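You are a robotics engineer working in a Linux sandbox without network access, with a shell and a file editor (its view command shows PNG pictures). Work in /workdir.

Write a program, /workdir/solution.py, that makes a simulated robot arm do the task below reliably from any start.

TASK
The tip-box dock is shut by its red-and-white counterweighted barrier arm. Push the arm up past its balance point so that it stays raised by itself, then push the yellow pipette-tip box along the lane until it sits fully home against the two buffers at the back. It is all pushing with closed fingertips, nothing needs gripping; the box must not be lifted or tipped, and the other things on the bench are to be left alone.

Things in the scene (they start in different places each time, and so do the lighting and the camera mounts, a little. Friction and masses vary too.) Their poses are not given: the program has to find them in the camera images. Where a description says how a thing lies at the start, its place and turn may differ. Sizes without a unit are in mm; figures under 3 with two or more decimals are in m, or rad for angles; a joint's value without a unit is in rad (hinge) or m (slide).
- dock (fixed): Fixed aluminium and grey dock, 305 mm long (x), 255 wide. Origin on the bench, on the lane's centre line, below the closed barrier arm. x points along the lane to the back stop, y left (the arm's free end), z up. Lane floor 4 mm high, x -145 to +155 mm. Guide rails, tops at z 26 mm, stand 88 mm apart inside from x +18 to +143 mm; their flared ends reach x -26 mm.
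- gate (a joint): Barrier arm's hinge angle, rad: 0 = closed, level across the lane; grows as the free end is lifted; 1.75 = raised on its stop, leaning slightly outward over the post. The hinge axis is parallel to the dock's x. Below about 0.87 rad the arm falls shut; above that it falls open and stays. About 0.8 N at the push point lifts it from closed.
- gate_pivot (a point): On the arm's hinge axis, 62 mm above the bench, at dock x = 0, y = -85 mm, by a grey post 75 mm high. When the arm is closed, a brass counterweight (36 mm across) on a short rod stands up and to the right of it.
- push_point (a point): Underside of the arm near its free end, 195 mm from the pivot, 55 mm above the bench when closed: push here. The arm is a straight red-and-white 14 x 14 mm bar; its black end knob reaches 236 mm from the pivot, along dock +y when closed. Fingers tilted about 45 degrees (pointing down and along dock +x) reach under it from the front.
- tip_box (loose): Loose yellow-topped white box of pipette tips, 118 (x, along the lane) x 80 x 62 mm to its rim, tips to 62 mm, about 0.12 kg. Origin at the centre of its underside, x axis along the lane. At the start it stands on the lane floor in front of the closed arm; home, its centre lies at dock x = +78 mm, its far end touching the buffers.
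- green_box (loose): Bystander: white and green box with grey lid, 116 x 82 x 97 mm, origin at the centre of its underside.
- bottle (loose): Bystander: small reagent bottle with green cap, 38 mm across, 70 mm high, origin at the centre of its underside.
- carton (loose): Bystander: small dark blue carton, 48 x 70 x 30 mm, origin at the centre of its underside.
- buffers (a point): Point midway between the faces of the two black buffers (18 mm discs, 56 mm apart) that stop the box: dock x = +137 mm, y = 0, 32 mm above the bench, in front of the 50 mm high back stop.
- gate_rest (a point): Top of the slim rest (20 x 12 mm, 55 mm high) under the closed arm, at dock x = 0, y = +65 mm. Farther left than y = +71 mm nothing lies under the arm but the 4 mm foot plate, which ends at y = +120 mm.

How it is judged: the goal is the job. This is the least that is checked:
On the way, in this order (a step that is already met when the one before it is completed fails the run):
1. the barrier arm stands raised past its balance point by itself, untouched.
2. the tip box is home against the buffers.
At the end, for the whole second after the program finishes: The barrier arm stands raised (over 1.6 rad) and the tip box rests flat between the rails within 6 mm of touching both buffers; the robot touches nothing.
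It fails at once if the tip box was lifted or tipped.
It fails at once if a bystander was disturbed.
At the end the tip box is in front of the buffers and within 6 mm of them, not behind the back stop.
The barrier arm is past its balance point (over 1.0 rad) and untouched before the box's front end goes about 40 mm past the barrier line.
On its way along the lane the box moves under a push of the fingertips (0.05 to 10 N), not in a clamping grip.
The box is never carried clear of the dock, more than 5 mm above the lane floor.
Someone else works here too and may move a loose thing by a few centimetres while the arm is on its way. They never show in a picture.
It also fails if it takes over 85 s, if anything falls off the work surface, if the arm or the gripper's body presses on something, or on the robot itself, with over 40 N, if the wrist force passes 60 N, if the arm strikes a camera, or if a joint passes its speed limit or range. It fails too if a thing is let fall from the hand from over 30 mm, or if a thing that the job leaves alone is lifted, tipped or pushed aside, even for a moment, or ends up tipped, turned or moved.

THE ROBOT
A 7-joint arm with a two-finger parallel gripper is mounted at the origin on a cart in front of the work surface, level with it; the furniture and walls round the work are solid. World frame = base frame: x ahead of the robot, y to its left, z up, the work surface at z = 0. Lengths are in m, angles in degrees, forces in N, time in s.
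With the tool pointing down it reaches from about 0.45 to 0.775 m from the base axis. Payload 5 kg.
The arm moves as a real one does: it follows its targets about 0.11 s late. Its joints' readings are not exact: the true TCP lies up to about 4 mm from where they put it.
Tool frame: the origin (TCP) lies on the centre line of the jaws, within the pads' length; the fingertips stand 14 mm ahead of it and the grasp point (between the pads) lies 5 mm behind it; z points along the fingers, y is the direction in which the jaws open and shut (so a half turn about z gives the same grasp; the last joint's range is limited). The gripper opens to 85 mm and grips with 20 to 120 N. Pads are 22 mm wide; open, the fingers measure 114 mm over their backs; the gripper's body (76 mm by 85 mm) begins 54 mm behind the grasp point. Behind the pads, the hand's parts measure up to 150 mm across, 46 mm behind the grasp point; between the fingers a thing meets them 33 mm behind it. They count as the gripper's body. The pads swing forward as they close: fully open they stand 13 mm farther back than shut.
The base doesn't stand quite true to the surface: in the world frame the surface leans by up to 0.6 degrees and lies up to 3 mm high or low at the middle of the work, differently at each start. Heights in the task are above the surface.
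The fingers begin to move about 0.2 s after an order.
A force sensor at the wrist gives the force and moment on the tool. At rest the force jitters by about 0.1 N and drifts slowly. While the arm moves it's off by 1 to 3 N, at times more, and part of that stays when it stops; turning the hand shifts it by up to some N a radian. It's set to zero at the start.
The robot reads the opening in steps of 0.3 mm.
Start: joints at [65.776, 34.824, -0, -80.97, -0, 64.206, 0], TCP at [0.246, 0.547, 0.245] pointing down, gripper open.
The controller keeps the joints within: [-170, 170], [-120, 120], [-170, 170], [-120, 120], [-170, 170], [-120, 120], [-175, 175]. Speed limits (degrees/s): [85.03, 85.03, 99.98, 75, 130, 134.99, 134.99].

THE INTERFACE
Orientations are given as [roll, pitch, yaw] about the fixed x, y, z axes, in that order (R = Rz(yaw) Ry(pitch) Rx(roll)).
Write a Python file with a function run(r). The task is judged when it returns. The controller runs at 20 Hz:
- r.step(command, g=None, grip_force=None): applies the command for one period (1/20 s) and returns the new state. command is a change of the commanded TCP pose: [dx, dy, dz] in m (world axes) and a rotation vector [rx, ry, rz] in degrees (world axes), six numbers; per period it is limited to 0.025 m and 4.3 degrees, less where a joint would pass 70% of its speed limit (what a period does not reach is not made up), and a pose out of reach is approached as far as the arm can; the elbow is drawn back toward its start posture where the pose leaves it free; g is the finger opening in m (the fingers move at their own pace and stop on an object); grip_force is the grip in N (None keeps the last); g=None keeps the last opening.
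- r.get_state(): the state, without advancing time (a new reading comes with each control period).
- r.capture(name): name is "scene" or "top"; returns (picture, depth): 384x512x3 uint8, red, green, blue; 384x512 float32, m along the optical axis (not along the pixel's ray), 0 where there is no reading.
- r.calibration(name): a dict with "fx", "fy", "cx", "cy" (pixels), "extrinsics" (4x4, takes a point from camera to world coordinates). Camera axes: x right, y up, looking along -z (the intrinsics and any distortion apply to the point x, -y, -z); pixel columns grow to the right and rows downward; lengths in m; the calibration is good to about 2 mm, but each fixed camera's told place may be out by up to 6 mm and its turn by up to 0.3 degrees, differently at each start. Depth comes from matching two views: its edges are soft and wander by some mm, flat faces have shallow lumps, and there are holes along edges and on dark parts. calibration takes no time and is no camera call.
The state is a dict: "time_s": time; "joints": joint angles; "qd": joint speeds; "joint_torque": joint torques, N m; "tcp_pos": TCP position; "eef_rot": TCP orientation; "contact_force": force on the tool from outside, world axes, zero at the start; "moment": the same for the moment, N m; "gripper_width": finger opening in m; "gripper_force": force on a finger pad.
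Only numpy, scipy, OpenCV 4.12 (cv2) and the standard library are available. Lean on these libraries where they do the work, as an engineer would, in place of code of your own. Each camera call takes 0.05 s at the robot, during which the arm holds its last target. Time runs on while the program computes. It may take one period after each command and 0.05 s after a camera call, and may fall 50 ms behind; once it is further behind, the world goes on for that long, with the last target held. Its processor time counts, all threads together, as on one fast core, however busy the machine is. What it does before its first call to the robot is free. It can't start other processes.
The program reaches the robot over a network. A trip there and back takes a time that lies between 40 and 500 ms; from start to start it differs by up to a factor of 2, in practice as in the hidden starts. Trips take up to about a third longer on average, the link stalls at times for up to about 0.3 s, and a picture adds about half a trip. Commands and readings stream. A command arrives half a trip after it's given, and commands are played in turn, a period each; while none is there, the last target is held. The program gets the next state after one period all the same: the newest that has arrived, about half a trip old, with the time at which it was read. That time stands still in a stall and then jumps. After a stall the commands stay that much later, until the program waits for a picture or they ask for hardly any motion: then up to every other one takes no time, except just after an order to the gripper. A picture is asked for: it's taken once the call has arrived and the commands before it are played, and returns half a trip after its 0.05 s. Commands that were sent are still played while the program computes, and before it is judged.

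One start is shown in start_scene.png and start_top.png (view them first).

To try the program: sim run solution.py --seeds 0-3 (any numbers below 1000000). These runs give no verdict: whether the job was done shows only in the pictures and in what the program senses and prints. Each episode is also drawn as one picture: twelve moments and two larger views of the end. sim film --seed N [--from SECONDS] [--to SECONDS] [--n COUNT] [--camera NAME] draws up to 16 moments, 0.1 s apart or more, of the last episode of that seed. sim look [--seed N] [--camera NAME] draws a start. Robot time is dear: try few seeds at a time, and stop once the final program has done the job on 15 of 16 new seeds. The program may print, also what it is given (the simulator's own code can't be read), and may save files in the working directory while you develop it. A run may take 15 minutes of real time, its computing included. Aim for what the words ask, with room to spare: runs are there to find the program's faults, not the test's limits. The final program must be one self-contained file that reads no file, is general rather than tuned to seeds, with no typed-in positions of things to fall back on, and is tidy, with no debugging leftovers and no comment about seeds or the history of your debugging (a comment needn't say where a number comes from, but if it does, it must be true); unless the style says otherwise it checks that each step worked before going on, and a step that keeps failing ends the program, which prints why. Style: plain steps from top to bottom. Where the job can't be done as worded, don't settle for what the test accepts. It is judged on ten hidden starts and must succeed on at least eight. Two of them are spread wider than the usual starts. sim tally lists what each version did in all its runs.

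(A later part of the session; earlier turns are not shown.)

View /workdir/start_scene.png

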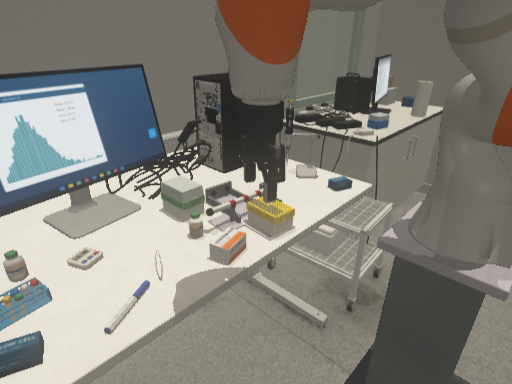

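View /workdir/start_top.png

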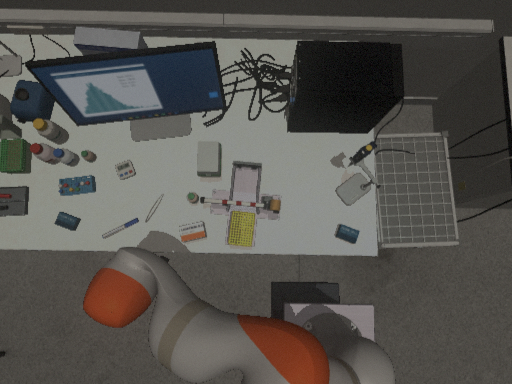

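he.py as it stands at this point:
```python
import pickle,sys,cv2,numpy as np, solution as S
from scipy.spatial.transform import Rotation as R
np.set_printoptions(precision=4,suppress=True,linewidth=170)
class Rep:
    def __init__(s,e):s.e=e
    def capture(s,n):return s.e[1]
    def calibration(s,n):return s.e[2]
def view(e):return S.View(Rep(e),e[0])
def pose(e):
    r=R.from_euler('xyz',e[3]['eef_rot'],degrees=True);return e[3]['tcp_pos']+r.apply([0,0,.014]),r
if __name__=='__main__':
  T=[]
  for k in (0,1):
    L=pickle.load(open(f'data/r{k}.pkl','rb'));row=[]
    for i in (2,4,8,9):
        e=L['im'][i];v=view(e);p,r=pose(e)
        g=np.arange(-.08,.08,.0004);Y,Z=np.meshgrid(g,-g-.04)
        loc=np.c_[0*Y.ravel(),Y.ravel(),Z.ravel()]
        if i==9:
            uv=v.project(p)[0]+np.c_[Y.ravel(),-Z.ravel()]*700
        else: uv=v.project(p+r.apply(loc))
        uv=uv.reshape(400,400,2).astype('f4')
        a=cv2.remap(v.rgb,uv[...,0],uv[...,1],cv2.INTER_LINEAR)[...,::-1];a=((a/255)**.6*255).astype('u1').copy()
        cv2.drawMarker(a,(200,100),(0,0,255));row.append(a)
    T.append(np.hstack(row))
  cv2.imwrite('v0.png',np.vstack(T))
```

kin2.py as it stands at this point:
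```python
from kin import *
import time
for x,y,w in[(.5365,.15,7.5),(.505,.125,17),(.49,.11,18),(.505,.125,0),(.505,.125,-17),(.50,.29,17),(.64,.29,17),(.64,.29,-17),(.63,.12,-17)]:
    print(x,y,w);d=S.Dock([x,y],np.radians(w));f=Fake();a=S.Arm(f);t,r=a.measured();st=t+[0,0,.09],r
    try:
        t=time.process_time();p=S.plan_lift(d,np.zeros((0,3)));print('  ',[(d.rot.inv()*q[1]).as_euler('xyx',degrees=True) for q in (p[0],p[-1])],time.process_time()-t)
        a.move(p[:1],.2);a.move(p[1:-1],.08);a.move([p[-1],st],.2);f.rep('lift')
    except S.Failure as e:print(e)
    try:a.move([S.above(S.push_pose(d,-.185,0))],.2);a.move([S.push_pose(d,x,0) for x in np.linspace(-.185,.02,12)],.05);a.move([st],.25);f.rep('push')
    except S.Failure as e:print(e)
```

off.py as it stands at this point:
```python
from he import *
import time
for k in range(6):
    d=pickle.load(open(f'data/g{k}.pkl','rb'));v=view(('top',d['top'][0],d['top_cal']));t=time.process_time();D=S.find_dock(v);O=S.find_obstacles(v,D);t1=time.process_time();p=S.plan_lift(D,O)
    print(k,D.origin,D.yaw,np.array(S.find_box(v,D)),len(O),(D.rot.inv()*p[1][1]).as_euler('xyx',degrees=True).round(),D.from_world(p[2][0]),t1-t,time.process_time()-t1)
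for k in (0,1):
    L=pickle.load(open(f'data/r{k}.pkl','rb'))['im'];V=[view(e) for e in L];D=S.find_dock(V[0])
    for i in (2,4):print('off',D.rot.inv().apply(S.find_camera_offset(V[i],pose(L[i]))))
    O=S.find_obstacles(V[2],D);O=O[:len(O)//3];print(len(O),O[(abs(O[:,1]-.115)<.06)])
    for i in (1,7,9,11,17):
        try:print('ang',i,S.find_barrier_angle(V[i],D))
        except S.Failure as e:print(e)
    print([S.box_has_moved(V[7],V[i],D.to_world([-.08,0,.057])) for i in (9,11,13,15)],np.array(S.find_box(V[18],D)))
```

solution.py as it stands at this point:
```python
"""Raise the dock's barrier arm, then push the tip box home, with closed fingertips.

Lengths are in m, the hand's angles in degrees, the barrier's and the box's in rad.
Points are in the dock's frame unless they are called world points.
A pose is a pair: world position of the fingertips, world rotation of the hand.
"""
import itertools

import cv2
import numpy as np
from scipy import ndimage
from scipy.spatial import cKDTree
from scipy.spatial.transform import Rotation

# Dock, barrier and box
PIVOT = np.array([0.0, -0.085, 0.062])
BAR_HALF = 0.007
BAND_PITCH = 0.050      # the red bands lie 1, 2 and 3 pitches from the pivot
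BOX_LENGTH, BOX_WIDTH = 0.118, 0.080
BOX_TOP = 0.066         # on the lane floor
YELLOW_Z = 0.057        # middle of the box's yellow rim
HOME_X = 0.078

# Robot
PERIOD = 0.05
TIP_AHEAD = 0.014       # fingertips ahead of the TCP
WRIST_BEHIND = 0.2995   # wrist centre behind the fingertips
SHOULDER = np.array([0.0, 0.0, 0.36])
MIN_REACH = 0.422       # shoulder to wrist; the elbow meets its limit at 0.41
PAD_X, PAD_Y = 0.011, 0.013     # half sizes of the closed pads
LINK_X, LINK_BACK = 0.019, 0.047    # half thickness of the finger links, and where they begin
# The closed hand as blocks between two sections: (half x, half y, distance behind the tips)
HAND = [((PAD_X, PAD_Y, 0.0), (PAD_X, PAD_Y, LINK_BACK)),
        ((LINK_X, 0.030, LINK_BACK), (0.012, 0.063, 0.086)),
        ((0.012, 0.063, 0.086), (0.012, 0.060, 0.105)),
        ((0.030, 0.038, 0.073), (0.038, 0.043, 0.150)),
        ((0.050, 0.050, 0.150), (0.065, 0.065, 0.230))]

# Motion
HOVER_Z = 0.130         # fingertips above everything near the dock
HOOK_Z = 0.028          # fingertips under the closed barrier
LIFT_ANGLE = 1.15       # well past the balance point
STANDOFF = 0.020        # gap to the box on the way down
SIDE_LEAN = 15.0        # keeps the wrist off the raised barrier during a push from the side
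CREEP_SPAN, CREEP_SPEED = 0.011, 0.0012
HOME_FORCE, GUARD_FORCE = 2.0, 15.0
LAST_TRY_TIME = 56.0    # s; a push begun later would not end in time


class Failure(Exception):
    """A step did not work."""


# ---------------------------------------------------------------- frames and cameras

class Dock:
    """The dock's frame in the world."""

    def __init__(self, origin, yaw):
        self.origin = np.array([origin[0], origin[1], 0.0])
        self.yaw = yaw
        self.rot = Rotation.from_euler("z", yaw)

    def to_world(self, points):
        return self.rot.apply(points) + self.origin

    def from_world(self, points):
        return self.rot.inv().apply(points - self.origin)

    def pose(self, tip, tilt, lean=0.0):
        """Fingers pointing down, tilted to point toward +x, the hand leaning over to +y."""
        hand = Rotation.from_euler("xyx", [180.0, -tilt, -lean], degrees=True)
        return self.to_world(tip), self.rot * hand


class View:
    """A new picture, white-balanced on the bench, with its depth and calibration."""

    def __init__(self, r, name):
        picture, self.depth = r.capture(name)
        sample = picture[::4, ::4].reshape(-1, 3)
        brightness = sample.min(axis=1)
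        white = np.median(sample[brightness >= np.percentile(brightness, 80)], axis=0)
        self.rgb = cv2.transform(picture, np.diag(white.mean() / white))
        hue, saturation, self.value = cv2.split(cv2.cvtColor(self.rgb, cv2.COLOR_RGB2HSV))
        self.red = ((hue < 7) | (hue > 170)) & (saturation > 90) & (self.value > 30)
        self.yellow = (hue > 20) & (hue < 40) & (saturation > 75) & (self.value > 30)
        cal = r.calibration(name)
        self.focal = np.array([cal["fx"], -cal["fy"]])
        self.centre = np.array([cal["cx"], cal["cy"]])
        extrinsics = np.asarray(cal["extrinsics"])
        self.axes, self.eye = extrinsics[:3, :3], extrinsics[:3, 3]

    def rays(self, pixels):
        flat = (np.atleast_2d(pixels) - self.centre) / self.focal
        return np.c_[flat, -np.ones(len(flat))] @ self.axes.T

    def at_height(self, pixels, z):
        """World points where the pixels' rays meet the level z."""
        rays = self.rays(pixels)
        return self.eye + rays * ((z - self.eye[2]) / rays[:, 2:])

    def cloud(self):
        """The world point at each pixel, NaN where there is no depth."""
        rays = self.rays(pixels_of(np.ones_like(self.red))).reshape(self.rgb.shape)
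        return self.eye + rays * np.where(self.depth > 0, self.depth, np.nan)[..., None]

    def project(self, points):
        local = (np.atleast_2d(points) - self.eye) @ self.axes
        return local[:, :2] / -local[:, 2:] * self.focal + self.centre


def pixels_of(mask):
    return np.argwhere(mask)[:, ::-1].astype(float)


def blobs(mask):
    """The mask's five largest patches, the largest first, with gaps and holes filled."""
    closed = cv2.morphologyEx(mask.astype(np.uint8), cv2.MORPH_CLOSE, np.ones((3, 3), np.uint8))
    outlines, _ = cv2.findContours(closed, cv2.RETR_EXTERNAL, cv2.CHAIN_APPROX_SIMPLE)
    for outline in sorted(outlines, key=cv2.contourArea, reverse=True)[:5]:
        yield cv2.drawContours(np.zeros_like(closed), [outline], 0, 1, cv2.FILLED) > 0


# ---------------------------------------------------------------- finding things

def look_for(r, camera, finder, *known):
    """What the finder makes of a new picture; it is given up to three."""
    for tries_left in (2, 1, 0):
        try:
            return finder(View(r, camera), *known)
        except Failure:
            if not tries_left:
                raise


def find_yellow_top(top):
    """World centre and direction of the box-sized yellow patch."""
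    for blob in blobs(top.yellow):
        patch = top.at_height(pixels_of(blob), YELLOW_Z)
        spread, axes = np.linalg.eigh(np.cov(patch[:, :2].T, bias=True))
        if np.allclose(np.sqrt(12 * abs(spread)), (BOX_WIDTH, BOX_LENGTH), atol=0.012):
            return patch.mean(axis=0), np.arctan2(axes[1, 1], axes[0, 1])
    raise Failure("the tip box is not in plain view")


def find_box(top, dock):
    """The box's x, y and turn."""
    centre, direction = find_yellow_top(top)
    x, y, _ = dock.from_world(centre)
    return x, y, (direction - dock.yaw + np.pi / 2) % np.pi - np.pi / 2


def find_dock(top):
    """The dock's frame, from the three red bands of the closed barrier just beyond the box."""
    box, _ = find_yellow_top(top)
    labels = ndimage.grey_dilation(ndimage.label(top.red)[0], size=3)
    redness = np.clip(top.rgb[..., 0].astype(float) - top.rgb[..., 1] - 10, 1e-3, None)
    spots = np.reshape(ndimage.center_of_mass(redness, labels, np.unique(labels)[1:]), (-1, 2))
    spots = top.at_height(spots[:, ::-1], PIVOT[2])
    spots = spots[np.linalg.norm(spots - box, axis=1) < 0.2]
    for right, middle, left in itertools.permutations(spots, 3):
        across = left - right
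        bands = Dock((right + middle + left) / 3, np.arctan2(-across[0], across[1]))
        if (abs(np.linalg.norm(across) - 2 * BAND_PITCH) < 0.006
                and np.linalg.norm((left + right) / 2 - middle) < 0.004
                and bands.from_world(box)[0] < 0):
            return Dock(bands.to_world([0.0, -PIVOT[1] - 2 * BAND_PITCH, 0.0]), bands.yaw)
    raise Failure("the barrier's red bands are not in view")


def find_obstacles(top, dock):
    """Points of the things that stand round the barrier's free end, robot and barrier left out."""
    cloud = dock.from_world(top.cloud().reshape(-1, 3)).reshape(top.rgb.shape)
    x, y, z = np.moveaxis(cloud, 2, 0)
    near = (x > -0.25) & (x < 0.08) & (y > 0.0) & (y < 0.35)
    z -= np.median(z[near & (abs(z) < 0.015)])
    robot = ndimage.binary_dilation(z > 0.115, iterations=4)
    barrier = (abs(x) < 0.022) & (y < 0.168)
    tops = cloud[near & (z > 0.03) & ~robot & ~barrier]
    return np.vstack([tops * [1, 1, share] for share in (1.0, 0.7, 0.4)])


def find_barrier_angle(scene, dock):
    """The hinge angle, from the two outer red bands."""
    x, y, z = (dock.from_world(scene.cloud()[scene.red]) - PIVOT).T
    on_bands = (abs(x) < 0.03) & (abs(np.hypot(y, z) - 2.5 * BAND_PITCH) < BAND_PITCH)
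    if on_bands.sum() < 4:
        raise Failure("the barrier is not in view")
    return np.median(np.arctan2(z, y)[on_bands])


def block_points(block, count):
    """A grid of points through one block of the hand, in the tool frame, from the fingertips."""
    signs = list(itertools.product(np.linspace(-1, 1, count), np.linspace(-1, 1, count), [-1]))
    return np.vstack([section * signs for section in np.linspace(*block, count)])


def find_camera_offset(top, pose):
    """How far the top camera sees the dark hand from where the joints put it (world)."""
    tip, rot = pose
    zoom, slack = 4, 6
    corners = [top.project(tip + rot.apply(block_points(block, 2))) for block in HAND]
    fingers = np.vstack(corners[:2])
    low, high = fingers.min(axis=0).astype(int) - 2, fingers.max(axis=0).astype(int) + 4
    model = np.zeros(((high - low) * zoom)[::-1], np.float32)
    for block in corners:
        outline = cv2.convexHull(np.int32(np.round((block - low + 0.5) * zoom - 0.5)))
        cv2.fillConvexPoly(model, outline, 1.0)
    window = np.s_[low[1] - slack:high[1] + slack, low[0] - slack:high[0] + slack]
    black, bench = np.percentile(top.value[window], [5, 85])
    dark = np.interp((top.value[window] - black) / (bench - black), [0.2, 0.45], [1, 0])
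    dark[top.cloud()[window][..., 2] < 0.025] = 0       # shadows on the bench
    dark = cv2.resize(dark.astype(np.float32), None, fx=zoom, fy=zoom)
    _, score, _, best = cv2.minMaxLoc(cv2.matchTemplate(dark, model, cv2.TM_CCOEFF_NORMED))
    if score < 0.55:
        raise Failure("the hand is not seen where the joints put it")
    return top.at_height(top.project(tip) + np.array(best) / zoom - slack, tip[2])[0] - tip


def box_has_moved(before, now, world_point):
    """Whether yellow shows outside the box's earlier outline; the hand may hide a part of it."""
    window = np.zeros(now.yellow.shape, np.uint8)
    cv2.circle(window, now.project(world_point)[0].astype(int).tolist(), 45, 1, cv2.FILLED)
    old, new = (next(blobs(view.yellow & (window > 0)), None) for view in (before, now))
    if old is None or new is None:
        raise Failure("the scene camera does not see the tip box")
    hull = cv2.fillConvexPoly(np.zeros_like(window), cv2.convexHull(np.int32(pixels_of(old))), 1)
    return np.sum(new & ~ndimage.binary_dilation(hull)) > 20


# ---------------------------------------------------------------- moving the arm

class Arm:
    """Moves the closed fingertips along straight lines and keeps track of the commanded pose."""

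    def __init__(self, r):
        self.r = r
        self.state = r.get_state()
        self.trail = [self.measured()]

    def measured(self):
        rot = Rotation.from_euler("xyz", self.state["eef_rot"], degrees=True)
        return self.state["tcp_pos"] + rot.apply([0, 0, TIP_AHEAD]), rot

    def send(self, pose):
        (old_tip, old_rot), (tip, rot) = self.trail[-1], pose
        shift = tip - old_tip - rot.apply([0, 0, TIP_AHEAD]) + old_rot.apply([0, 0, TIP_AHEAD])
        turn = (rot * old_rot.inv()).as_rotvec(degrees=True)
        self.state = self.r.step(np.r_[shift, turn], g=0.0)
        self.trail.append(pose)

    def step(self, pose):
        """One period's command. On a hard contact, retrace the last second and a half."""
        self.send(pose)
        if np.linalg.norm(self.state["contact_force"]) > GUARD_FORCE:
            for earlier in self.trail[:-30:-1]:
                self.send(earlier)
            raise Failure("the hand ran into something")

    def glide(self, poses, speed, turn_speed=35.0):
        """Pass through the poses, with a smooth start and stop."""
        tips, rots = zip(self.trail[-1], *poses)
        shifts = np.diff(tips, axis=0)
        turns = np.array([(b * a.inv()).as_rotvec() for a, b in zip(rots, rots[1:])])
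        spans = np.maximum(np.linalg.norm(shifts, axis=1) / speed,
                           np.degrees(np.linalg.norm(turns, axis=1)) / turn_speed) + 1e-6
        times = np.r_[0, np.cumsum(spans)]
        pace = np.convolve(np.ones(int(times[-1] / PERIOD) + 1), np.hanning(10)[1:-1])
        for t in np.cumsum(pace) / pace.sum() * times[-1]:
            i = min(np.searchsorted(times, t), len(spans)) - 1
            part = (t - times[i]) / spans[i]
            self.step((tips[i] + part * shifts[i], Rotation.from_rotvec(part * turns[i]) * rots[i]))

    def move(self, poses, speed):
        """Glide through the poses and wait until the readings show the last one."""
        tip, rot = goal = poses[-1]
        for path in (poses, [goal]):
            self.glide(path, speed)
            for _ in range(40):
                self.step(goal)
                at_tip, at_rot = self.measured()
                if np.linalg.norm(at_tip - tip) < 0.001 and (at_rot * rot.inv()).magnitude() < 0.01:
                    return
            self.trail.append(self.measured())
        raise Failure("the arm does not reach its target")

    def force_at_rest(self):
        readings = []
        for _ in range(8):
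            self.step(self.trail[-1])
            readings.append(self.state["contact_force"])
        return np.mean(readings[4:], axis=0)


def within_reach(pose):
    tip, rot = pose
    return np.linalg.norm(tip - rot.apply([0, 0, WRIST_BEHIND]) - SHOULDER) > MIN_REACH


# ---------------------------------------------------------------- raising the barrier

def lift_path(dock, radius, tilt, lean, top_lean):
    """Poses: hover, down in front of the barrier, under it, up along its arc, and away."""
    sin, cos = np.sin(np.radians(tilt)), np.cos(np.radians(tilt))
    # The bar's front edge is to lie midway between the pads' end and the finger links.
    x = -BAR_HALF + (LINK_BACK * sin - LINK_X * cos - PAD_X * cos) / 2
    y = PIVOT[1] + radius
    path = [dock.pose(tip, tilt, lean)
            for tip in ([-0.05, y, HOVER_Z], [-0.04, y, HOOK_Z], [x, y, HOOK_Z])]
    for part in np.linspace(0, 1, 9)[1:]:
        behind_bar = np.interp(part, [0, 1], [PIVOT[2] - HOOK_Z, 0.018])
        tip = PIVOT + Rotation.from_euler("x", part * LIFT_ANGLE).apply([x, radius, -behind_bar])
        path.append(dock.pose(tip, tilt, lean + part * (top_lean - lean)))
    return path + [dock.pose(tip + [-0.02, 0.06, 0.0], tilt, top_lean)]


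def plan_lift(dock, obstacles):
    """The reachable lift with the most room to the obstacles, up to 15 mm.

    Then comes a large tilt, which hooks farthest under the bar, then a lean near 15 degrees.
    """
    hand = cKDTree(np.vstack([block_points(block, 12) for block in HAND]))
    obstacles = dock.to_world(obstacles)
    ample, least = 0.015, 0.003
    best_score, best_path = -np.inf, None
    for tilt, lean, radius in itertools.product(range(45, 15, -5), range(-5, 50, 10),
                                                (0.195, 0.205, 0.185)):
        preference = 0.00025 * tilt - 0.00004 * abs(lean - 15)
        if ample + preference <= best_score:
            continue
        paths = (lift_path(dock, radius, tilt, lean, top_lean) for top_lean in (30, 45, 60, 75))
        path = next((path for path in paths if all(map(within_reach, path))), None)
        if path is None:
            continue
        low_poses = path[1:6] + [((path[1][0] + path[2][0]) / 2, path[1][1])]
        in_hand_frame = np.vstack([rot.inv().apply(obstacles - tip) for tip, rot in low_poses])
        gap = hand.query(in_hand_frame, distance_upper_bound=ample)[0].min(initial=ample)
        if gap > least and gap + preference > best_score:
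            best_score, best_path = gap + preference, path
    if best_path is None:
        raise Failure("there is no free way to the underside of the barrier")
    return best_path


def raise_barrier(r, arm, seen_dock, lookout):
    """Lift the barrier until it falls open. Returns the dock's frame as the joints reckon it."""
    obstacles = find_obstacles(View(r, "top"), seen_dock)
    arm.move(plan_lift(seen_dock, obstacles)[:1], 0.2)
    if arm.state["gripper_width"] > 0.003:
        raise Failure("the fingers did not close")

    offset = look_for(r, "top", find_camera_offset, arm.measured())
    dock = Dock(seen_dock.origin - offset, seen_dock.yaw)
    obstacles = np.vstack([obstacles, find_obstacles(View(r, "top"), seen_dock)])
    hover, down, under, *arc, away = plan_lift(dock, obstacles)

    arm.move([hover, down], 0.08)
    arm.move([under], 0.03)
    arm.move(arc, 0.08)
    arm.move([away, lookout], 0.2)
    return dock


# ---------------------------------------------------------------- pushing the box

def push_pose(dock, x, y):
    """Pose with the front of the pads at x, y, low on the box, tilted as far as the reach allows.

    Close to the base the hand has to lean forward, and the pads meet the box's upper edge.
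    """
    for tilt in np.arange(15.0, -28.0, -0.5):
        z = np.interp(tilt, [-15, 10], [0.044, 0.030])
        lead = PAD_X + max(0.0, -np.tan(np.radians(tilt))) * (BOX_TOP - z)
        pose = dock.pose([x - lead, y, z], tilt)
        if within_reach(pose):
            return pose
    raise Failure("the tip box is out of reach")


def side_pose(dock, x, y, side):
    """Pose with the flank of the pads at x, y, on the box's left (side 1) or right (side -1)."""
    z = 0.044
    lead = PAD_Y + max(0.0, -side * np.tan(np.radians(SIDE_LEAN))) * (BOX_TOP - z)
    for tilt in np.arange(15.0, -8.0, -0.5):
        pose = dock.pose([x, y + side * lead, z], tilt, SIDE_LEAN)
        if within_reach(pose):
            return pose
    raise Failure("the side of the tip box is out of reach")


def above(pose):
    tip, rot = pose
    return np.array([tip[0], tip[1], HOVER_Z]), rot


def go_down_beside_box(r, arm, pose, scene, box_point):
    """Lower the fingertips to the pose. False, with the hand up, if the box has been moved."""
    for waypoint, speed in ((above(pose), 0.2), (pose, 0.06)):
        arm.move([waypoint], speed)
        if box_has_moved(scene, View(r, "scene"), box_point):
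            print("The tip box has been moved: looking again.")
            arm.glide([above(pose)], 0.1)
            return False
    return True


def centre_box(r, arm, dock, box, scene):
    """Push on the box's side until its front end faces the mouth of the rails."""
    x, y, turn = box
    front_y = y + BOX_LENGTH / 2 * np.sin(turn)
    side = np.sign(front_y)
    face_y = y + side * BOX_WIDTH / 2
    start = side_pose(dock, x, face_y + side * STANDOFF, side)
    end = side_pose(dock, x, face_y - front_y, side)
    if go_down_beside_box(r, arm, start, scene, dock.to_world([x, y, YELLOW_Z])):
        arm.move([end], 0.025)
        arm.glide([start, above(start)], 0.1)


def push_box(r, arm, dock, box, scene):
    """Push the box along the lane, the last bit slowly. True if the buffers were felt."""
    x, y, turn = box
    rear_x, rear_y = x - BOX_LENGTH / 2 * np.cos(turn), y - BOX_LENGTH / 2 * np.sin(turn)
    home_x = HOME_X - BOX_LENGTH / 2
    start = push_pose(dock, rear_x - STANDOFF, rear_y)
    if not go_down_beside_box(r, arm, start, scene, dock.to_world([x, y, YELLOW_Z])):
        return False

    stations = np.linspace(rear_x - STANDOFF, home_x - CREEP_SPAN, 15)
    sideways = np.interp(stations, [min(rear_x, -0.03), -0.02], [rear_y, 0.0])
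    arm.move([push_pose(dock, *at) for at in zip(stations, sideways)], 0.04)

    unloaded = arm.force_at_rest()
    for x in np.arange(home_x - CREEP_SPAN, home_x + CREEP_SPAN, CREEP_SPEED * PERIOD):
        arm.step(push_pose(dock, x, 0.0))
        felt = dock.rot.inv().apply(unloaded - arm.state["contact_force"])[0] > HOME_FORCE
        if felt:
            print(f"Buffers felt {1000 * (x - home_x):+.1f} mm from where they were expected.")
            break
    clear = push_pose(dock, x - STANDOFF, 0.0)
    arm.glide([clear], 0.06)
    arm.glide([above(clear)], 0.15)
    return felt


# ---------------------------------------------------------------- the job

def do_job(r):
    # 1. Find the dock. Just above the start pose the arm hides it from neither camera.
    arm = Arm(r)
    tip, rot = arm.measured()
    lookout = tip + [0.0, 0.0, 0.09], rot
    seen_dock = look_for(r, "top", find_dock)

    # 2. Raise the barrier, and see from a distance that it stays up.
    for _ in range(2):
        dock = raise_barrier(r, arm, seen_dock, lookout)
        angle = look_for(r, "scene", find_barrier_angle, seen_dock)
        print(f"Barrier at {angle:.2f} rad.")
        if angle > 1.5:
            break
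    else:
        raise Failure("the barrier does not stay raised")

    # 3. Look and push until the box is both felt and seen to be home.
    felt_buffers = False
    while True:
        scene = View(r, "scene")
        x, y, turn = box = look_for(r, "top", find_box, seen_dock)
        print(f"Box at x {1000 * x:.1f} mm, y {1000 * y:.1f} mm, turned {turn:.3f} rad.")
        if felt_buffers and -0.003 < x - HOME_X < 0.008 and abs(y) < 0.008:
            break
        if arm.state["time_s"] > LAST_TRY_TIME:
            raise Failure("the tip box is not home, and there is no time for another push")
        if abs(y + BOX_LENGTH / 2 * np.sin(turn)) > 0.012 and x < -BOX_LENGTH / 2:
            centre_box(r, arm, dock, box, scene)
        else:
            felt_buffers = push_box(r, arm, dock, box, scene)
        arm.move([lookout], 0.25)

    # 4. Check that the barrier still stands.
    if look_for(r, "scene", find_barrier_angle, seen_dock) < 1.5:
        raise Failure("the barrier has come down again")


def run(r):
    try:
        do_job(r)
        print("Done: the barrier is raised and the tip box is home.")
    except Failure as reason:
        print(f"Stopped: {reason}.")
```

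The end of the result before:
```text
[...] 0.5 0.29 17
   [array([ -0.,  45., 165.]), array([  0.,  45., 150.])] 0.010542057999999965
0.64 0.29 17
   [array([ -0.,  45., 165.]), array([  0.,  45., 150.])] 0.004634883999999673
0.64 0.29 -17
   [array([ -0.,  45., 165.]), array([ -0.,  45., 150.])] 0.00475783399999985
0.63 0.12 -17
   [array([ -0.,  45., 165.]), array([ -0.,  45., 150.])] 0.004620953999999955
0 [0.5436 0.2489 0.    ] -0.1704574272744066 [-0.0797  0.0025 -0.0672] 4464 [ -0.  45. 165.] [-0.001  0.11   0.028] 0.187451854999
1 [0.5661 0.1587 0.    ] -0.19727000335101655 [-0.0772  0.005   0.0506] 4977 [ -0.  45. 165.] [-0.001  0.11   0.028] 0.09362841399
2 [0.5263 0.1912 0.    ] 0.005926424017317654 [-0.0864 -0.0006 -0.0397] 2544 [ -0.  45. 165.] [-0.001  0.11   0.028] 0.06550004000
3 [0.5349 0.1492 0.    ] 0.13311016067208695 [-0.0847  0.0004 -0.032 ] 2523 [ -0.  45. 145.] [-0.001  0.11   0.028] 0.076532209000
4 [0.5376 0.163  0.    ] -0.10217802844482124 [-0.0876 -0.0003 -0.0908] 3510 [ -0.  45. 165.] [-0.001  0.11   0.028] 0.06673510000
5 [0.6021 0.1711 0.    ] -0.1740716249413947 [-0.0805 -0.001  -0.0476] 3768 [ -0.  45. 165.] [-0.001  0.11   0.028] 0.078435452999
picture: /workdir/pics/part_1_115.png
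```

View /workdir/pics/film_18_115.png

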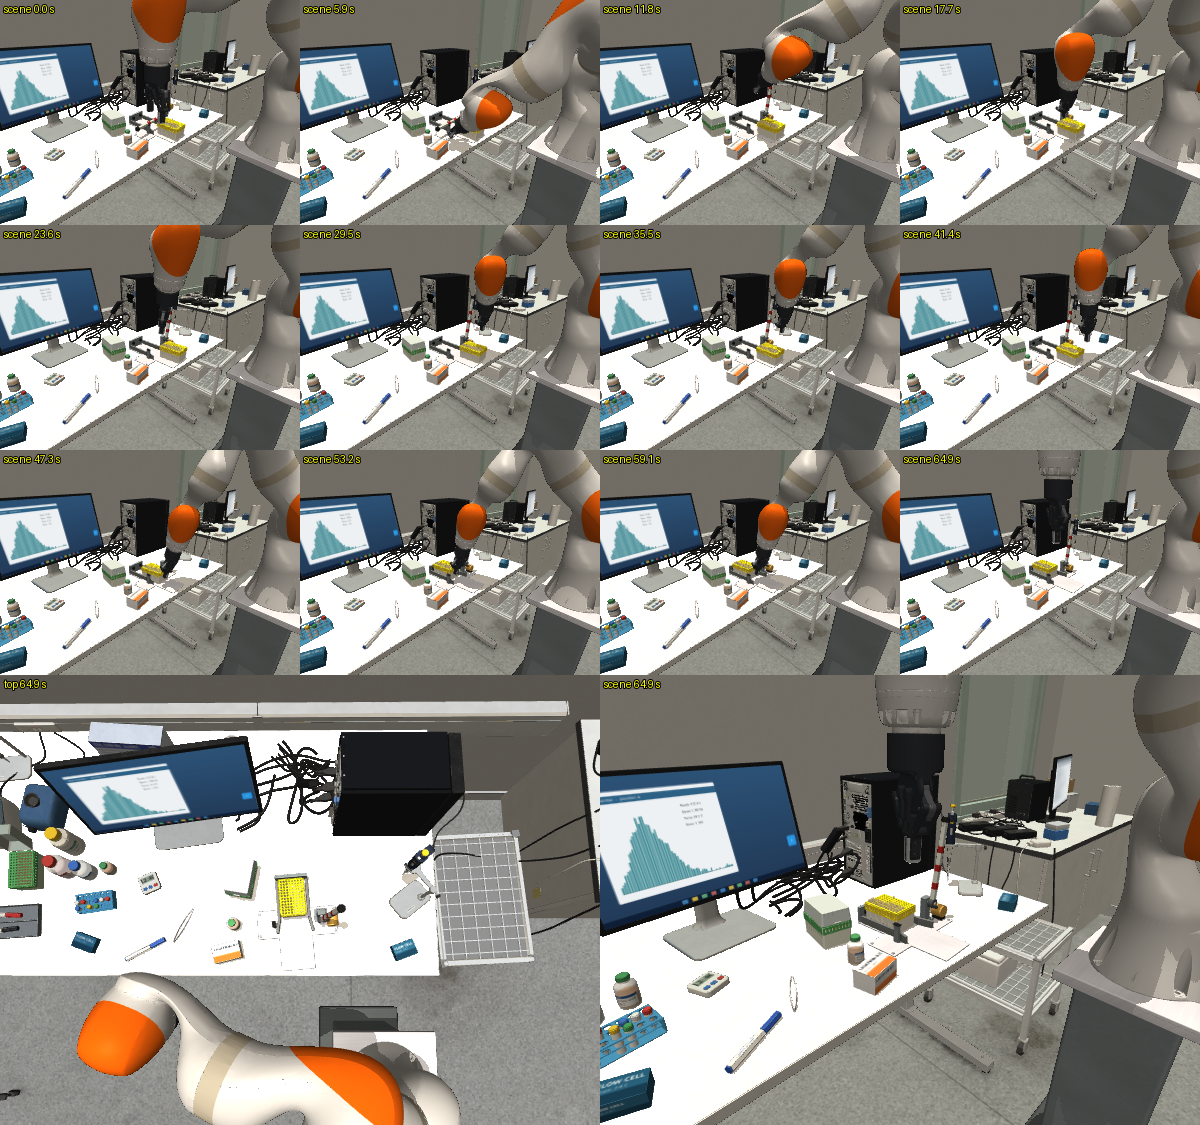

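```bash
cd /workdir; python3 - <<'E'
s=open('solution.py').read()
def R(a,b):
    global s
    assert s.count(a)==1,a
    s=s.replace(a,b)
R("2.0, 15.0","2.0, 25.0")
R("would not end in time","might not end in time")
R("""        cal = r.calibration""","""        self.coloured = saturation > 60
        cal = r.calibration""")
R("""    return np.sum(new & ~ndimage.binary_dilation(hull)) > 20""","""    return np.sum(new & ~ndimage.binary_dilation(hull) & ~before.coloured) > 20""")
open('solution.py','w').write(s)
E
cat > mv.py <<'E'
from he import *
import copy
src=open('solution.py').read().replace("~before.coloured) > 20","~before.coloured)");G={};exec(src,G)
for k in range(6,12):
    L=pickle.load(open(f'data/r{k}.pkl','rb'))['im'];D=S.find_dock(view(L[0]));V=[view(e) for e in L if e[0]=='scene'];p=D.to_world([-.08,0,.057])
    print(k,[int(G['box_has_moved'](V[i],V[i+1],p)) for i in range(len(V)-1)],end=' shifted 20mm:')
    o=[]
    for d in ([.02,0,0],[-.02,0,0],[0,.02,0],[0,-.02,0],[.014,-.014,0],[-.014,.014,0]):
        w=copy.copy(V[1]);sh=(w.project(p+D.rot.apply(d))-w.project(p))[0].round().astype(int);w.yellow=np.roll(w.yellow,sh[::-1],(0,1));o.append(int(G['box_has_moved'](V[1],w,p)))
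    print(o)
E
python3 mv.py; sed -n '/^def raise_barrier/,$p' solution.py; awk 'length>100' solution.py
```

```bash
cd /workdir; sim run solution.py --seeds 200-207
```

```text
6 [0, 0, 0, 324, 0] shifted 20mm:[96, 106, 94, 67, 54, 78]
7 [0, 0, 0, 430, 0] shifted 20mm:[60, 75, 83, 55, 13, 72]
8 [0, 0, 0, 256, 0] shifted 20mm:[74, 84, 63, 44, 28, 87]
9 [0, 0, 0, 507, 0] shifted 20mm:[58, 68, 124, 74, 48, 91]
10 [79, 0, 0, 0, 0, 158, 0, 0, 325, 0] shifted 20mm:[97, 105, 86, 71, 54, 76]
11 [124, 0, 0, 0, 0, 196, 0, 0, 297, 0] shifted 20mm:[69, 83, 67, 32, 25, 76]
def raise_barrier(r, arm, seen_dock, lookout):
    """Lift the barrier until it falls open. Returns the dock's frame as the joints reckon it."""
    obstacles = find_obstacles(View(r, "top"), seen_dock)
    arm.move(plan_lift(seen_dock, obstacles)[:1], 0.2)
    if arm.state["gripper_width"] > 0.003:
        raise Failure("the fingers did not close")

    offset = look_for(r, "top", find_camera_offset, arm.measured())
    dock = Dock(seen_dock.origin - offset, seen_dock.yaw)
    obstacles = np.vstack([obstacles, find_obstacles(View(r, "top"), seen_dock)])
    hover, down, under, *arc, away = plan_lift(dock, obstacles)

    arm.move([hover, down], 0.08)
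    arm.move([under], 0.03)
    arm.move(arc, 0.08)
    arm.move([away, lookout], 0.2)
    return dock


# ---------------------------------------------------------------- pushing the box

def push_pose(dock, x, y):
    """Pose with the front of the pads at x, y, low on the box, tilted as far as the reach allows.

    Close to the base the hand has to lean forward, and the pads meet the box's upper edge.
    """
    for tilt in np.arange(15.0, -28.0, -0.5):
        z = np.interp(tilt, [-15, 10], [0.044, 0.030])
        lead = PAD_X + max(0.0, -np.tan(np.radians(tilt))) * (BOX_TOP - z)
        pose = dock.pose([x - lead, y, z], tilt)
        if within_reach(pose):
            return pose
    raise Failure("the tip box is out of reach")


def side_pose(dock, x, y, side):
    """Pose with the flank of the pads at x, y, on the box's left (side 1) or right (side -1)."""
    z = 0.044
    lead = PAD_Y + max(0.0, -side * np.tan(np.radians(SIDE_LEAN))) * (BOX_TOP - z)
    for tilt in np.arange(15.0, -8.0, -0.5):
        pose = dock.pose([x, y + side * lead, z], tilt, SIDE_LEAN)
        if within_reach(pose):
            return pose
    raise Failure("the side of the tip box is out of reach")


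def above(pose):
    tip, rot = pose
    return np.array([tip[0], tip[1], HOVER_Z]), rot


def go_down_beside_box(r, arm, pose, scene, box_point):
    """Lower the fingertips to the pose. False, with the hand up, if the box has been moved."""
    for waypoint, speed in ((above(pose), 0.2), (pose, 0.06)):
        arm.move([waypoint], speed)
        if box_has_moved(scene, View(r, "scene"), box_point):
            print("The tip box has been moved: looking again.")
            arm.glide([above(pose)], 0.1)
            return False
    return True


def centre_box(r, arm, dock, box, scene):
    """Push on the box's side until its front end faces the mouth of the rails."""
    x, y, turn = box
    front_y = y + BOX_LENGTH / 2 * np.sin(turn)
    side = np.sign(front_y)
    face_y = y + side * BOX_WIDTH / 2
    start = side_pose(dock, x, face_y + side * STANDOFF, side)
    end = side_pose(dock, x, face_y - front_y, side)
    if go_down_beside_box(r, arm, start, scene, dock.to_world([x, y, YELLOW_Z])):
        arm.move([end], 0.025)
        arm.glide([start, above(start)], 0.1)


def push_box(r, arm, dock, box, scene):
    """Push the box along the lane, the last bit slowly. True if the buffers were felt."""
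    x, y, turn = box
    rear_x, rear_y = x - BOX_LENGTH / 2 * np.cos(turn), y - BOX_LENGTH / 2 * np.sin(turn)
    home_x = HOME_X - BOX_LENGTH / 2
    start = push_pose(dock, rear_x - STANDOFF, rear_y)
    if not go_down_beside_box(r, arm, start, scene, dock.to_world([x, y, YELLOW_Z])):
        return False

    stations = np.linspace(rear_x - STANDOFF, home_x - CREEP_SPAN, 15)
    sideways = np.interp(stations, [min(rear_x, -0.03), -0.02], [rear_y, 0.0])
    arm.move([push_pose(dock, *at) for at in zip(stations, sideways)], 0.04)

    unloaded = arm.force_at_rest()
    for x in np.arange(home_x - CREEP_SPAN, home_x + CREEP_SPAN, CREEP_SPEED * PERIOD):
        arm.step(push_pose(dock, x, 0.0))
        felt = dock.rot.inv().apply(unloaded - arm.state["contact_force"])[0] > HOME_FORCE
        if felt:
            print(f"Buffers felt {1000 * (x - home_x):+.1f} mm from where they were expected.")
            break
    clear = push_pose(dock, x - STANDOFF, 0.0)
    arm.glide([clear], 0.06)
    arm.glide([above(clear)], 0.15)
    return felt


# ---------------------------------------------------------------- the job

def do_job(r):
    # 1. Find the dock. Just above the start pose the arm hides it from neither camera.
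    arm = Arm(r)
    tip, rot = arm.measured()
    lookout = tip + [0.0, 0.0, 0.09], rot
    seen_dock = look_for(r, "top", find_dock)

    # 2. Raise the barrier, and see from a distance that it stays up.
    for _ in range(2):
        dock = raise_barrier(r, arm, seen_dock, lookout)
        angle = look_for(r, "scene", find_barrier_angle, seen_dock)
        print(f"Barrier at {angle:.2f} rad.")
        if angle > 1.5:
            break
    else:
        raise Failure("the barrier does not stay raised")

    # 3. Look and push until the box is both felt and seen to be home.
    felt_buffers = False
    while True:
        scene = View(r, "scene")
        x, y, turn = box = look_for(r, "top", find_box, seen_dock)
        print(f"Box at x {1000 * x:.1f} mm, y {1000 * y:.1f} mm, turned {turn:.3f} rad.")
        if felt_buffers and -0.003 < x - HOME_X < 0.008 and abs(y) < 0.008:
            break
        if arm.state["time_s"] > LAST_TRY_TIME:
            raise Failure("the tip box is not home, and there is no time for another push")
        if abs(y + BOX_LENGTH / 2 * np.sin(turn)) > 0.012 and x < -BOX_LENGTH / 2:
            centre_box(r, arm, dock, box, scene)
        else:
            felt_buffers = push_box(r, arm, dock, box, scene)
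        arm.move([lookout], 0.25)

    # 4. Check that the barrier still stands.
    if look_for(r, "scene", find_barrier_angle, seen_dock) < 1.5:
        raise Failure("the barrier has come down again")


def run(r):
    try:
        do_job(r)
        print("Done: the barrier is raised and the tip box is home.")
    except Failure as reason:
        print(f"Stopped: {reason}.")
```

```text
seed 200: ran (43.41 s)
  peaks (forces smoothed over 0.04 s; joint_speed as a share of its limit): {'wrist_N': 5.27, 'joint_speed': 0.4}
  printed:
    Barrier at 1.66 rad.
    Box at x -80.8 mm, y 1.0 mm, turned -0.016 rad.
    Buffers felt -0.8 mm from where they were expected.
    Box at x 80.4 mm, y 0.4 mm, turned -0.016 rad.
    Done: the barrier is raised and the tip box is home.
seed 201: ran (41.75 s)
  peaks (forces smoothed over 0.04 s; joint_speed as a share of its limit): {'wrist_N': 4.99, 'joint_speed': 0.43}
  printed:
    Barrier at 1.77 rad.
    Box at x -80.0 mm, y 0.9 mm, turned -0.038 rad.
    Buffers felt -0.6 mm from where they were expected.
    Box at x 78.3 mm, y -2.1 mm, turned -0.012 rad.
    Done: the barrier is raised and the tip box is home.
seed 202: ran (41.53 s, 0.1 s of it while the program computed)
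  peaks (forces smoothed over 0.04 s; joint_speed as a share of its limit): {'wrist_N': 4.57, 'joint_speed': 0.43}
  printed:
    Barrier at 1.74 rad.
    Box at x -85.1 mm, y -0.3 mm, turned 0.045 rad.
    Buffers felt -0.7 mm from where they were expected.
    Box at x 79.5 mm, y 0.8 mm, turned -0.021 rad.
    Done: the barrier is raised and the tip box is home.
seed 203: ran (43.6 s)
  peaks (forces smoothed over 0.04 s; joint_speed as a share of its limit): {'wrist_N': 6.3, 'joint_speed': 0.4}
  printed:
    Barrier at 1.81 rad.
    Box at x -84.4 mm, y 4.6 mm, turned 0.002 rad.
    Buffers felt -0.5 mm from where they were expected.
    Box at x 79.1 mm, y 1.6 mm, turned -0.005 rad.
    Done: the barrier is raised and the tip box is home.
seed 204: ran (17.27 s, 0.18 s of it while the program computed)
  peaks (forces smoothed over 0.04 s; joint_speed as a share of its limit): {'wrist_N': 3.3, 'joint_speed': 0.38}
  printed:
    Stopped: the barrier is not in view.
seed 205: ran (42.54 s)
  peaks (forces smoothed over 0.04 s; joint_speed as a share of its limit): {'wrist_N': 5.3, 'joint_speed': 0.42}
  printed:
    Barrier at 1.74 rad.
    Box at x -82.3 mm, y -3.5 mm, turned -0.064 rad.
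    Buffers felt +0.0 mm from where they were expected.
    Box at x 79.6 mm, y -0.6 mm, turned -0.015 rad.
    Done: the barrier is raised and the tip box is home.
seed 206: ran (43.07 s)
  peaks (forces smoothed over 0.04 s; joint_speed as a share of its limit): {'wrist_N': 6.19, 'joint_speed': 0.42}
  printed:
    Barrier at 1.77 rad.
    Box at x -76.5 mm, y -4.7 mm, turned 0.056 rad.
    Buffers felt +0.2 mm from where they were expected.
    Box at x 78.4 mm, y 1.0 mm, turned -0.012 rad.
    Done: the barrier is raised and the tip box is home.
seed 207: ran (40.02 s)
  peaks (forces smoothed over 0.04 s; joint_speed as a share of its limit): {'wrist_N': 4.46, 'joint_speed': 0.42}
  printed:
    Barrier at 1.76 rad.
    Box at x -77.8 mm, y 0.7 mm, turned -0.032 rad.
    Buffers felt -1.8 mm from where they were expected.
    Box at x 79.5 mm, y 1.2 mm, turned -0.023 rad.
    Done: the barrier is raised and the tip box is home.
seed 200 drawn, picture: /workdir/pics/film_26_200.png
seed 201 drawn, picture: /workdir/pics/film_26_201.png
seed 202 drawn, picture: /workdir/pics/film_26_202.png
seed 203 drawn, picture: /workdir/pics/film_26_203.png
seed 204 drawn, picture: /workdir/pics/film_26_204.png
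seed 205 drawn, picture: /workdir/pics/film_26_205.png
seed 206 drawn, picture: /workdir/pics/film_26_206.png
seed 207 drawn, picture: /workdir/pics/film_26_207.png
8 run
```

```bash
cd /workdir; cat solution.py harness.py > dev.py; sim run dev.py --seeds 204; cat > b.py <<'E'
from he import *
T=[]
for k in (12,2,3,6):
    L=pickle.load(open(f'data/r{k}.pkl','rb'))['im'];D=S.find_dock(view(L[0]));v=view([e for e in L if e[0]=='scene'][0]);t=view([e for e in L if e[0]=='top'][-1])
    h=cv2.cvtColor(v.rgb,cv2.COLOR_RGB2HSV);C=v.cloud()
    for rad in (.05,.1,.15):
        u=v.project(D.to_world(S.PIVOT+[0,rad*np.cos(1.75),rad*np.sin(1.75)]))[0].round().astype(int);w=np.s_[u[1]-6:u[1]+7,u[0]-6:u[0]+7];m=v.red[w]
        print(k,rad,m.sum(),np.median(h[w][m],0) if m.any() else '',np.round(D.from_world(C[w][m])[:,0]*1e3) if m.any() else '')
    a=v.rgb[u[1]-50:u[1]+70,u[0]-50:u[0]+30,::-1];d=cv2.applyColorMap(np.clip(v.depth[u[1]-50:u[1]+70,u[0]-50:u[0]+30]*100,0,255).astype('u1'),cv2.COLORMAP_TURBO)
    T.append(cv2.resize(np.vstack([a,d]),None,fx=5,fy=5,interpolation=cv2.INTER_NEAREST))
cv2.imwrite('v0.png',np.hstack(T))
E
python3 b.py
```

View /workdir/v0.png

```text
seed 204: ran (17.37 s, 0.33 s of it while the program computed)
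  peaks (forces smoothed over 0.04 s; joint_speed as a share of its limit): {'wrist_N': 3.31, 'joint_speed': 0.38}
  printed:
    plan [array([  -0.,   45., -175.]), array([  0.,  45., 150.])] [-0.001  0.11   0.028] gap 0.0144
    plan [array([  -0.,   45., -175.]), array([  0.,  45., 150.])] [-0.001  0.11   0.028] gap 0.0141
    Stopped: the barrier is not in view.
    log 12
seed 204 drawn, picture: /workdir/pics/film_27_204.png
1 run
12 0.05 25 [  1. 174. 112.] [ -8. -14. -12.   6.  nan  11.  -8. -12. -11.  12.  nan   7. -11. -12.  -2.  nan   5.  -9.  -8.  11.  nan -10.  -9.  17.  nan]
12 0.1 0  
12 0.15 0  
2 0.05 22 [  2.  121.5 116.5] [37.  6. -3. -5. 32.  1. -3. -5. 84. 25.  2. -6. -2. 64. 16. -1. -4.  8.  9. -2. -2. 18.]
2 0.1 26 [  2. 129. 114.] [16.  8. -0.  1. nan nan  6. -1.  3. nan nan nan  5. -0.  1. nan nan 26.  2. -1.  8. nan nan -1. 23. nan]
2 0.15 28 [  1.  137.  111.5] [nan  8. nan 13. -4. -4. 20. nan nan 10. -1.  1. nan nan  2. -2.  0. nan nan 11. -2. -1.  1. nan -1. -3. nan nan]
3 0.05 21 [  2. 130.  99.] [ -4. -13. -11.  13.  -9. -10. -13.  10.  -4. -12.  -4.  nan  22.  -8. -13.  -9.  nan  -7. -10. -11.  nan]
3 0.1 27 [  2. 137.  96.] [ 10.  -8. -11.   3.  nan  -1. -10. -10.   4.  nan  16.  -6. -12. -12.  -0.  nan  20.  -6. -11. -12.   4.  nan  -8. -10. -10.  nan  nan]
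3 0.15 24 [  2.  127.5  97. ] [ nan  -8. -11. -12.  -1.  nan  -2. -12. -13.  nan  nan  -3.  -9. -10.  nan  nan  -0. -13. -11.  nan  -5. -11. -16.  nan]
6 0.05 21 [  1. 124. 122.] [20.  3.  1. nan 10.  1. -2.  9. nan  8.  2. -1.  7.  7.  3. -0.  8.  4.  1.  1. nan]
6 0.1 23 [  1. 134. 118.] [nan nan 21.  0. -4. nan nan nan 20.  3.  2. nan nan 14. -1.  1. nan nan  9. -2.  2. nan -1.]
6 0.15 28 [  1.  137.5 115. ] [nan  6. 22.  4.  0. 12. nan 91. 13.  2. -1.  2. nan 81. 10.  2. -1.  2. 69. nan 10.  1. -1.  4. 63.  3. -0. 16.]
```

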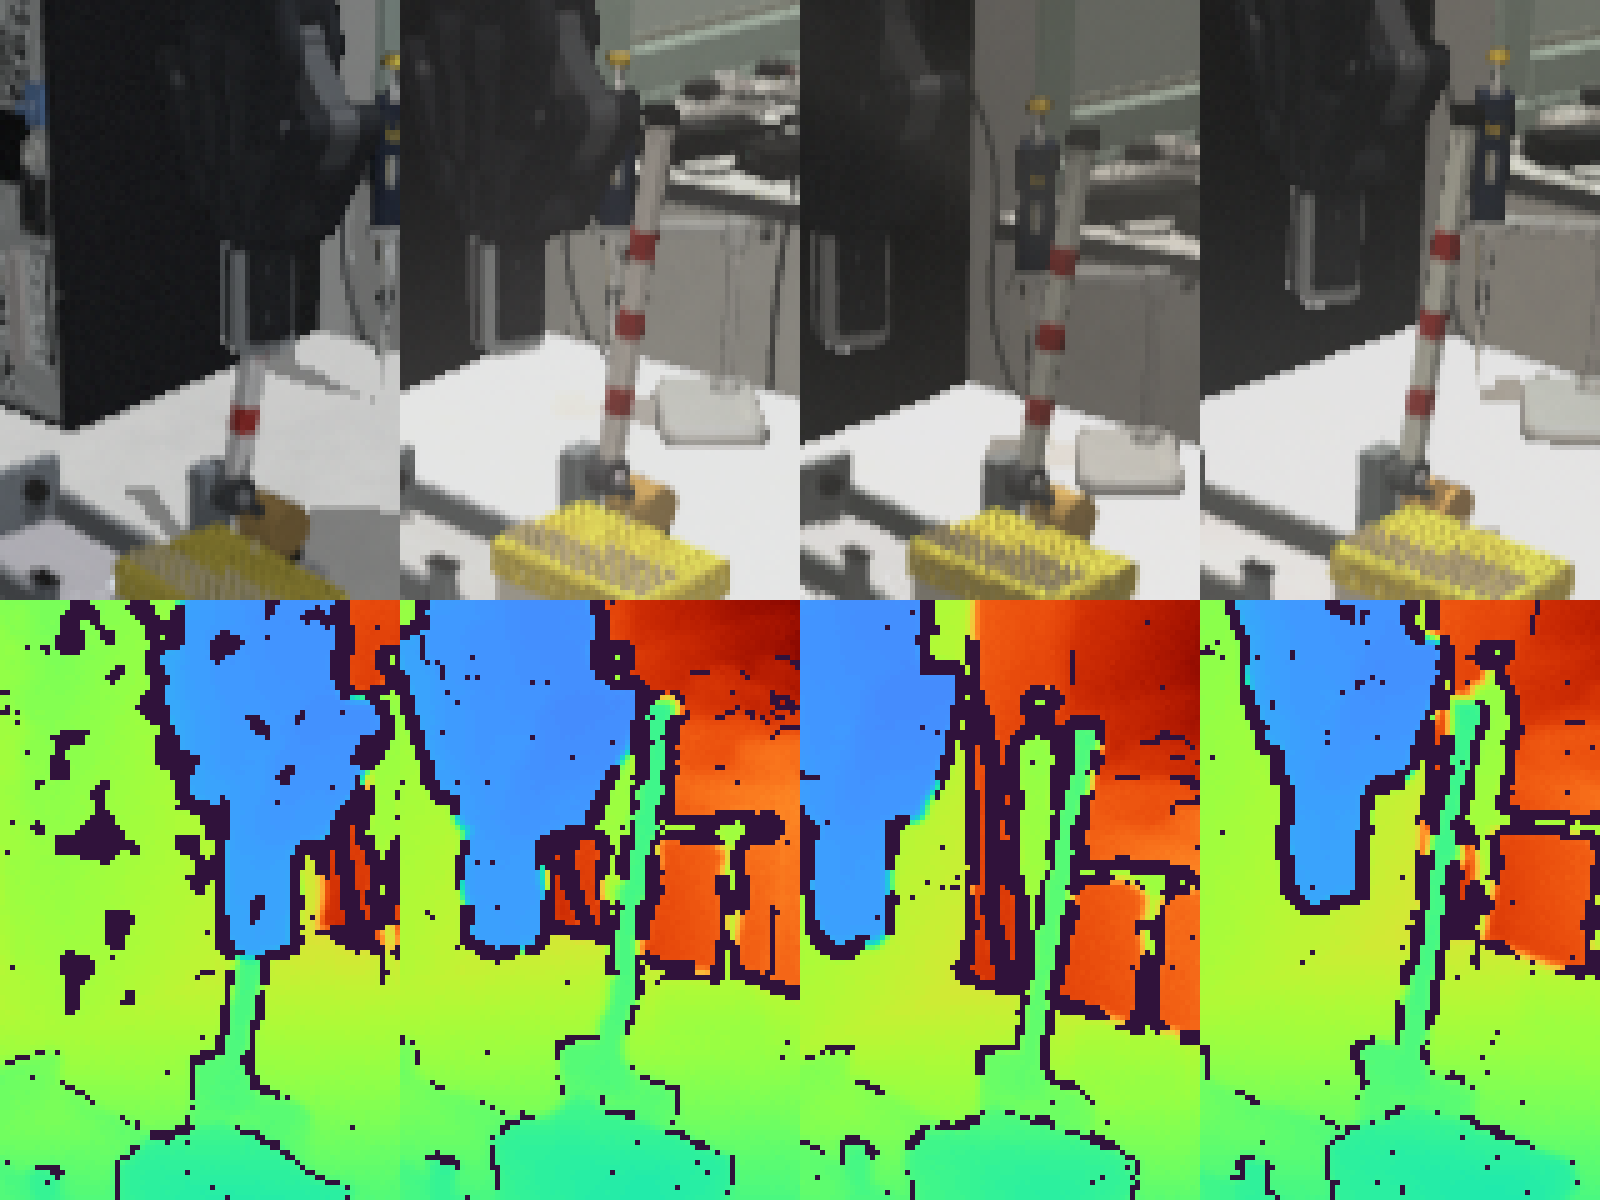

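```bash
cd /workdir; python3 - <<'E'
s=open('solution.py').read()
def R(a,b,n=1):
    global s
    assert s.count(a)==n,a
    s=s.replace(a,b)
R("[0.0, 0.0, 0.09]","[0.0, 0.0, 0.17]")
R("Just above the start pose the arm hides it from neither camera.","At the lookout, above the start pose, the arm is out of both cameras' way.")
R("from the two outer red bands","from the red bands")
R("2.5 * BAND_PITCH) < BAND_PITCH)","2 * BAND_PITCH) < 1.5 * BAND_PITCH)")
R("angle > 1.5","angle > RAISED_ANGLE");R("seen_dock) < 1.5:","seen_dock) < RAISED_ANGLE:")
R("BOX_LENGTH, BOX_WIDTH = ","RAISED_ANGLE = 1.5      # the stop is at 1.75; the camera reads the angle to about 0.1\nBOX_LENGTH, BOX_WIDTH = ")
R("coloured) > 20","coloured) > 12")
open('solution.py','w').write(s)
E
awk 'length>100' solution.py; sed -i 's/\[0,0,.09\]/[0,0,.17]/' kin2.py; python3 kin2.py | grep max | cut -c1-160; sim run solution.py --seeds 204
```

```text
   lift t 10.600000000000001 max [ 89.   61.1  42.2 117.1  86.5  86.2 119.9] min|q6| 26.0 v% [18.1 38.1 26.5 40.9 28.9 20.6 45.8]
   push t 12.3 max [ 60.6  43.5  13.2 118.1   7.6  86.2  10.6] min|q6| 10.0 v% [23.8 24.9 11.3 53.6  7.5 24.4  5.3]
   lift t 10.65 max [ 82.4  57.1  29.2 117.7  79.7  86.2  96.2] min|q6| 40.0 v% [15.4 34.  18.8 37.7 24.6 14.7 36.4]
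   push t 12.5 max [ 61.1  40.8  12.1 118.3   5.8  86.1   7.4] min|q6| 9.0 v% [31.8 25.6  9.7 57.5  7.4 25.2  7.4]
   lift t 10.5 max [ 76.3  54.9  24.7 117.8  62.1  86.2  83. ] min|q6| 43.0 v% [19.1 20.3 15.1 42.1 19.7 14.2 28.8]
   push t 12.65 max [ 61.   39.7  11.1 118.3   5.3  86.1   9.2] min|q6| 9.0 v% [35.  26.2  8.9 59.5  7.2 25.5  8.9]
   lift t 10.700000000000001 max [ 85.3  59.6  35.4 116.2  79.3  86.2 115.7] min|q6| 35.0 v% [15.4 31.4 19.8 41.  25.2 18.2 40.2]
   push t 12.25 max [ 60.6  41.2  13.3 118.1  11.5  86.2  16.5] min|q6| 9.0 v% [25.  25.6 11.4 57.3  9.1 24.8  8. ]
   lift t 11.350000000000001 max [ 79.4  57.6  36.1 113.   65.4  86.3 122.4] min|q6| 30.0 v% [15.5 21.7 16.7 41.3 19.3 17.3 33.9]
   push t 12.15 max [ 59.6  42.3  15.9 118.1  18.1  86.2  38.8] min|q6| 12.0 v% [23.1 26.7 15.6 56.9  9.8 24.3 13.5]
   lift t 9.950000000000001 max [104.2  70.8  54.1 117.9  70.1  86.   90.7] min|q6| 0.0 v% [43.  51.4 49.4 49.9 34.  27.9 50.9]
   push t 11.450000000000001 max [ 61.6  45.1   8.6 118.    7.   86.1  18.2] min|q6| 9.0 v% [18.5 25.2  9.1 50.   4.9 26.8  7.3]
   lift t 10.4 max [ 81.9  69.6  47.4 104.6  53.9  86.1  66.1] min|q6| 0.0 v% [22.9 41.9 44.6 34.4 21.6 26.  33.4]
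   push t 12.15 max [ 60.9  55.7   9.9 116.3   6.5  86.1  14.5] min|q6| 10.0 v% [20.6 25.7 10.1 48.3  3.7 21.8  4.4]
   lift t 11.350000000000001 max [70.1 72.4 27.5 86.6 54.9 86.4 92.9] min|q6| 45.0 v% [11.8 31.2 14.1 50.2 17.4 15.4 26.1]
   push t 12.200000000000001 max [56.7 57.5 18.2 99.6 19.5 86.3 76.4] min|q6| 28.0 v% [22.2 26.9 16.3 35.7  5.7 20.7 21.3]
   lift t 11.65 max [ 68.7  63.3  36.4 101.2  64.6  86.3 103.6] min|q6| 28.0 v% [15.6 24.1 16.6 32.5 17.6 16.6 28.3]
   push t 12.65 max [ 57.   50.7  18.6 118.3  20.3  86.3  62.5] min|q6| 14.0 v% [26.  24.7 15.6 49.7  5.7 20.9 15.2]
seed 204: ran (42.98 s, 0.18 s of it while the program computed)
  peaks (forces smoothed over 0.04 s; joint_speed as a share of its limit): {'wrist_N': 4.87, 'joint_speed': 0.43}
  printed:
    Barrier at 1.77 rad.
    Box at x -88.3 mm, y -3.7 mm, turned -0.040 rad.
    Buffers felt +0.6 mm from where they were expected.
    Box at x 79.3 mm, y -0.6 mm, turned -0.004 rad.
    Done: the barrier is raised and the tip box is home.
seed 204 drawn, picture: /workdir/pics/film_28_204.png
1 run
```

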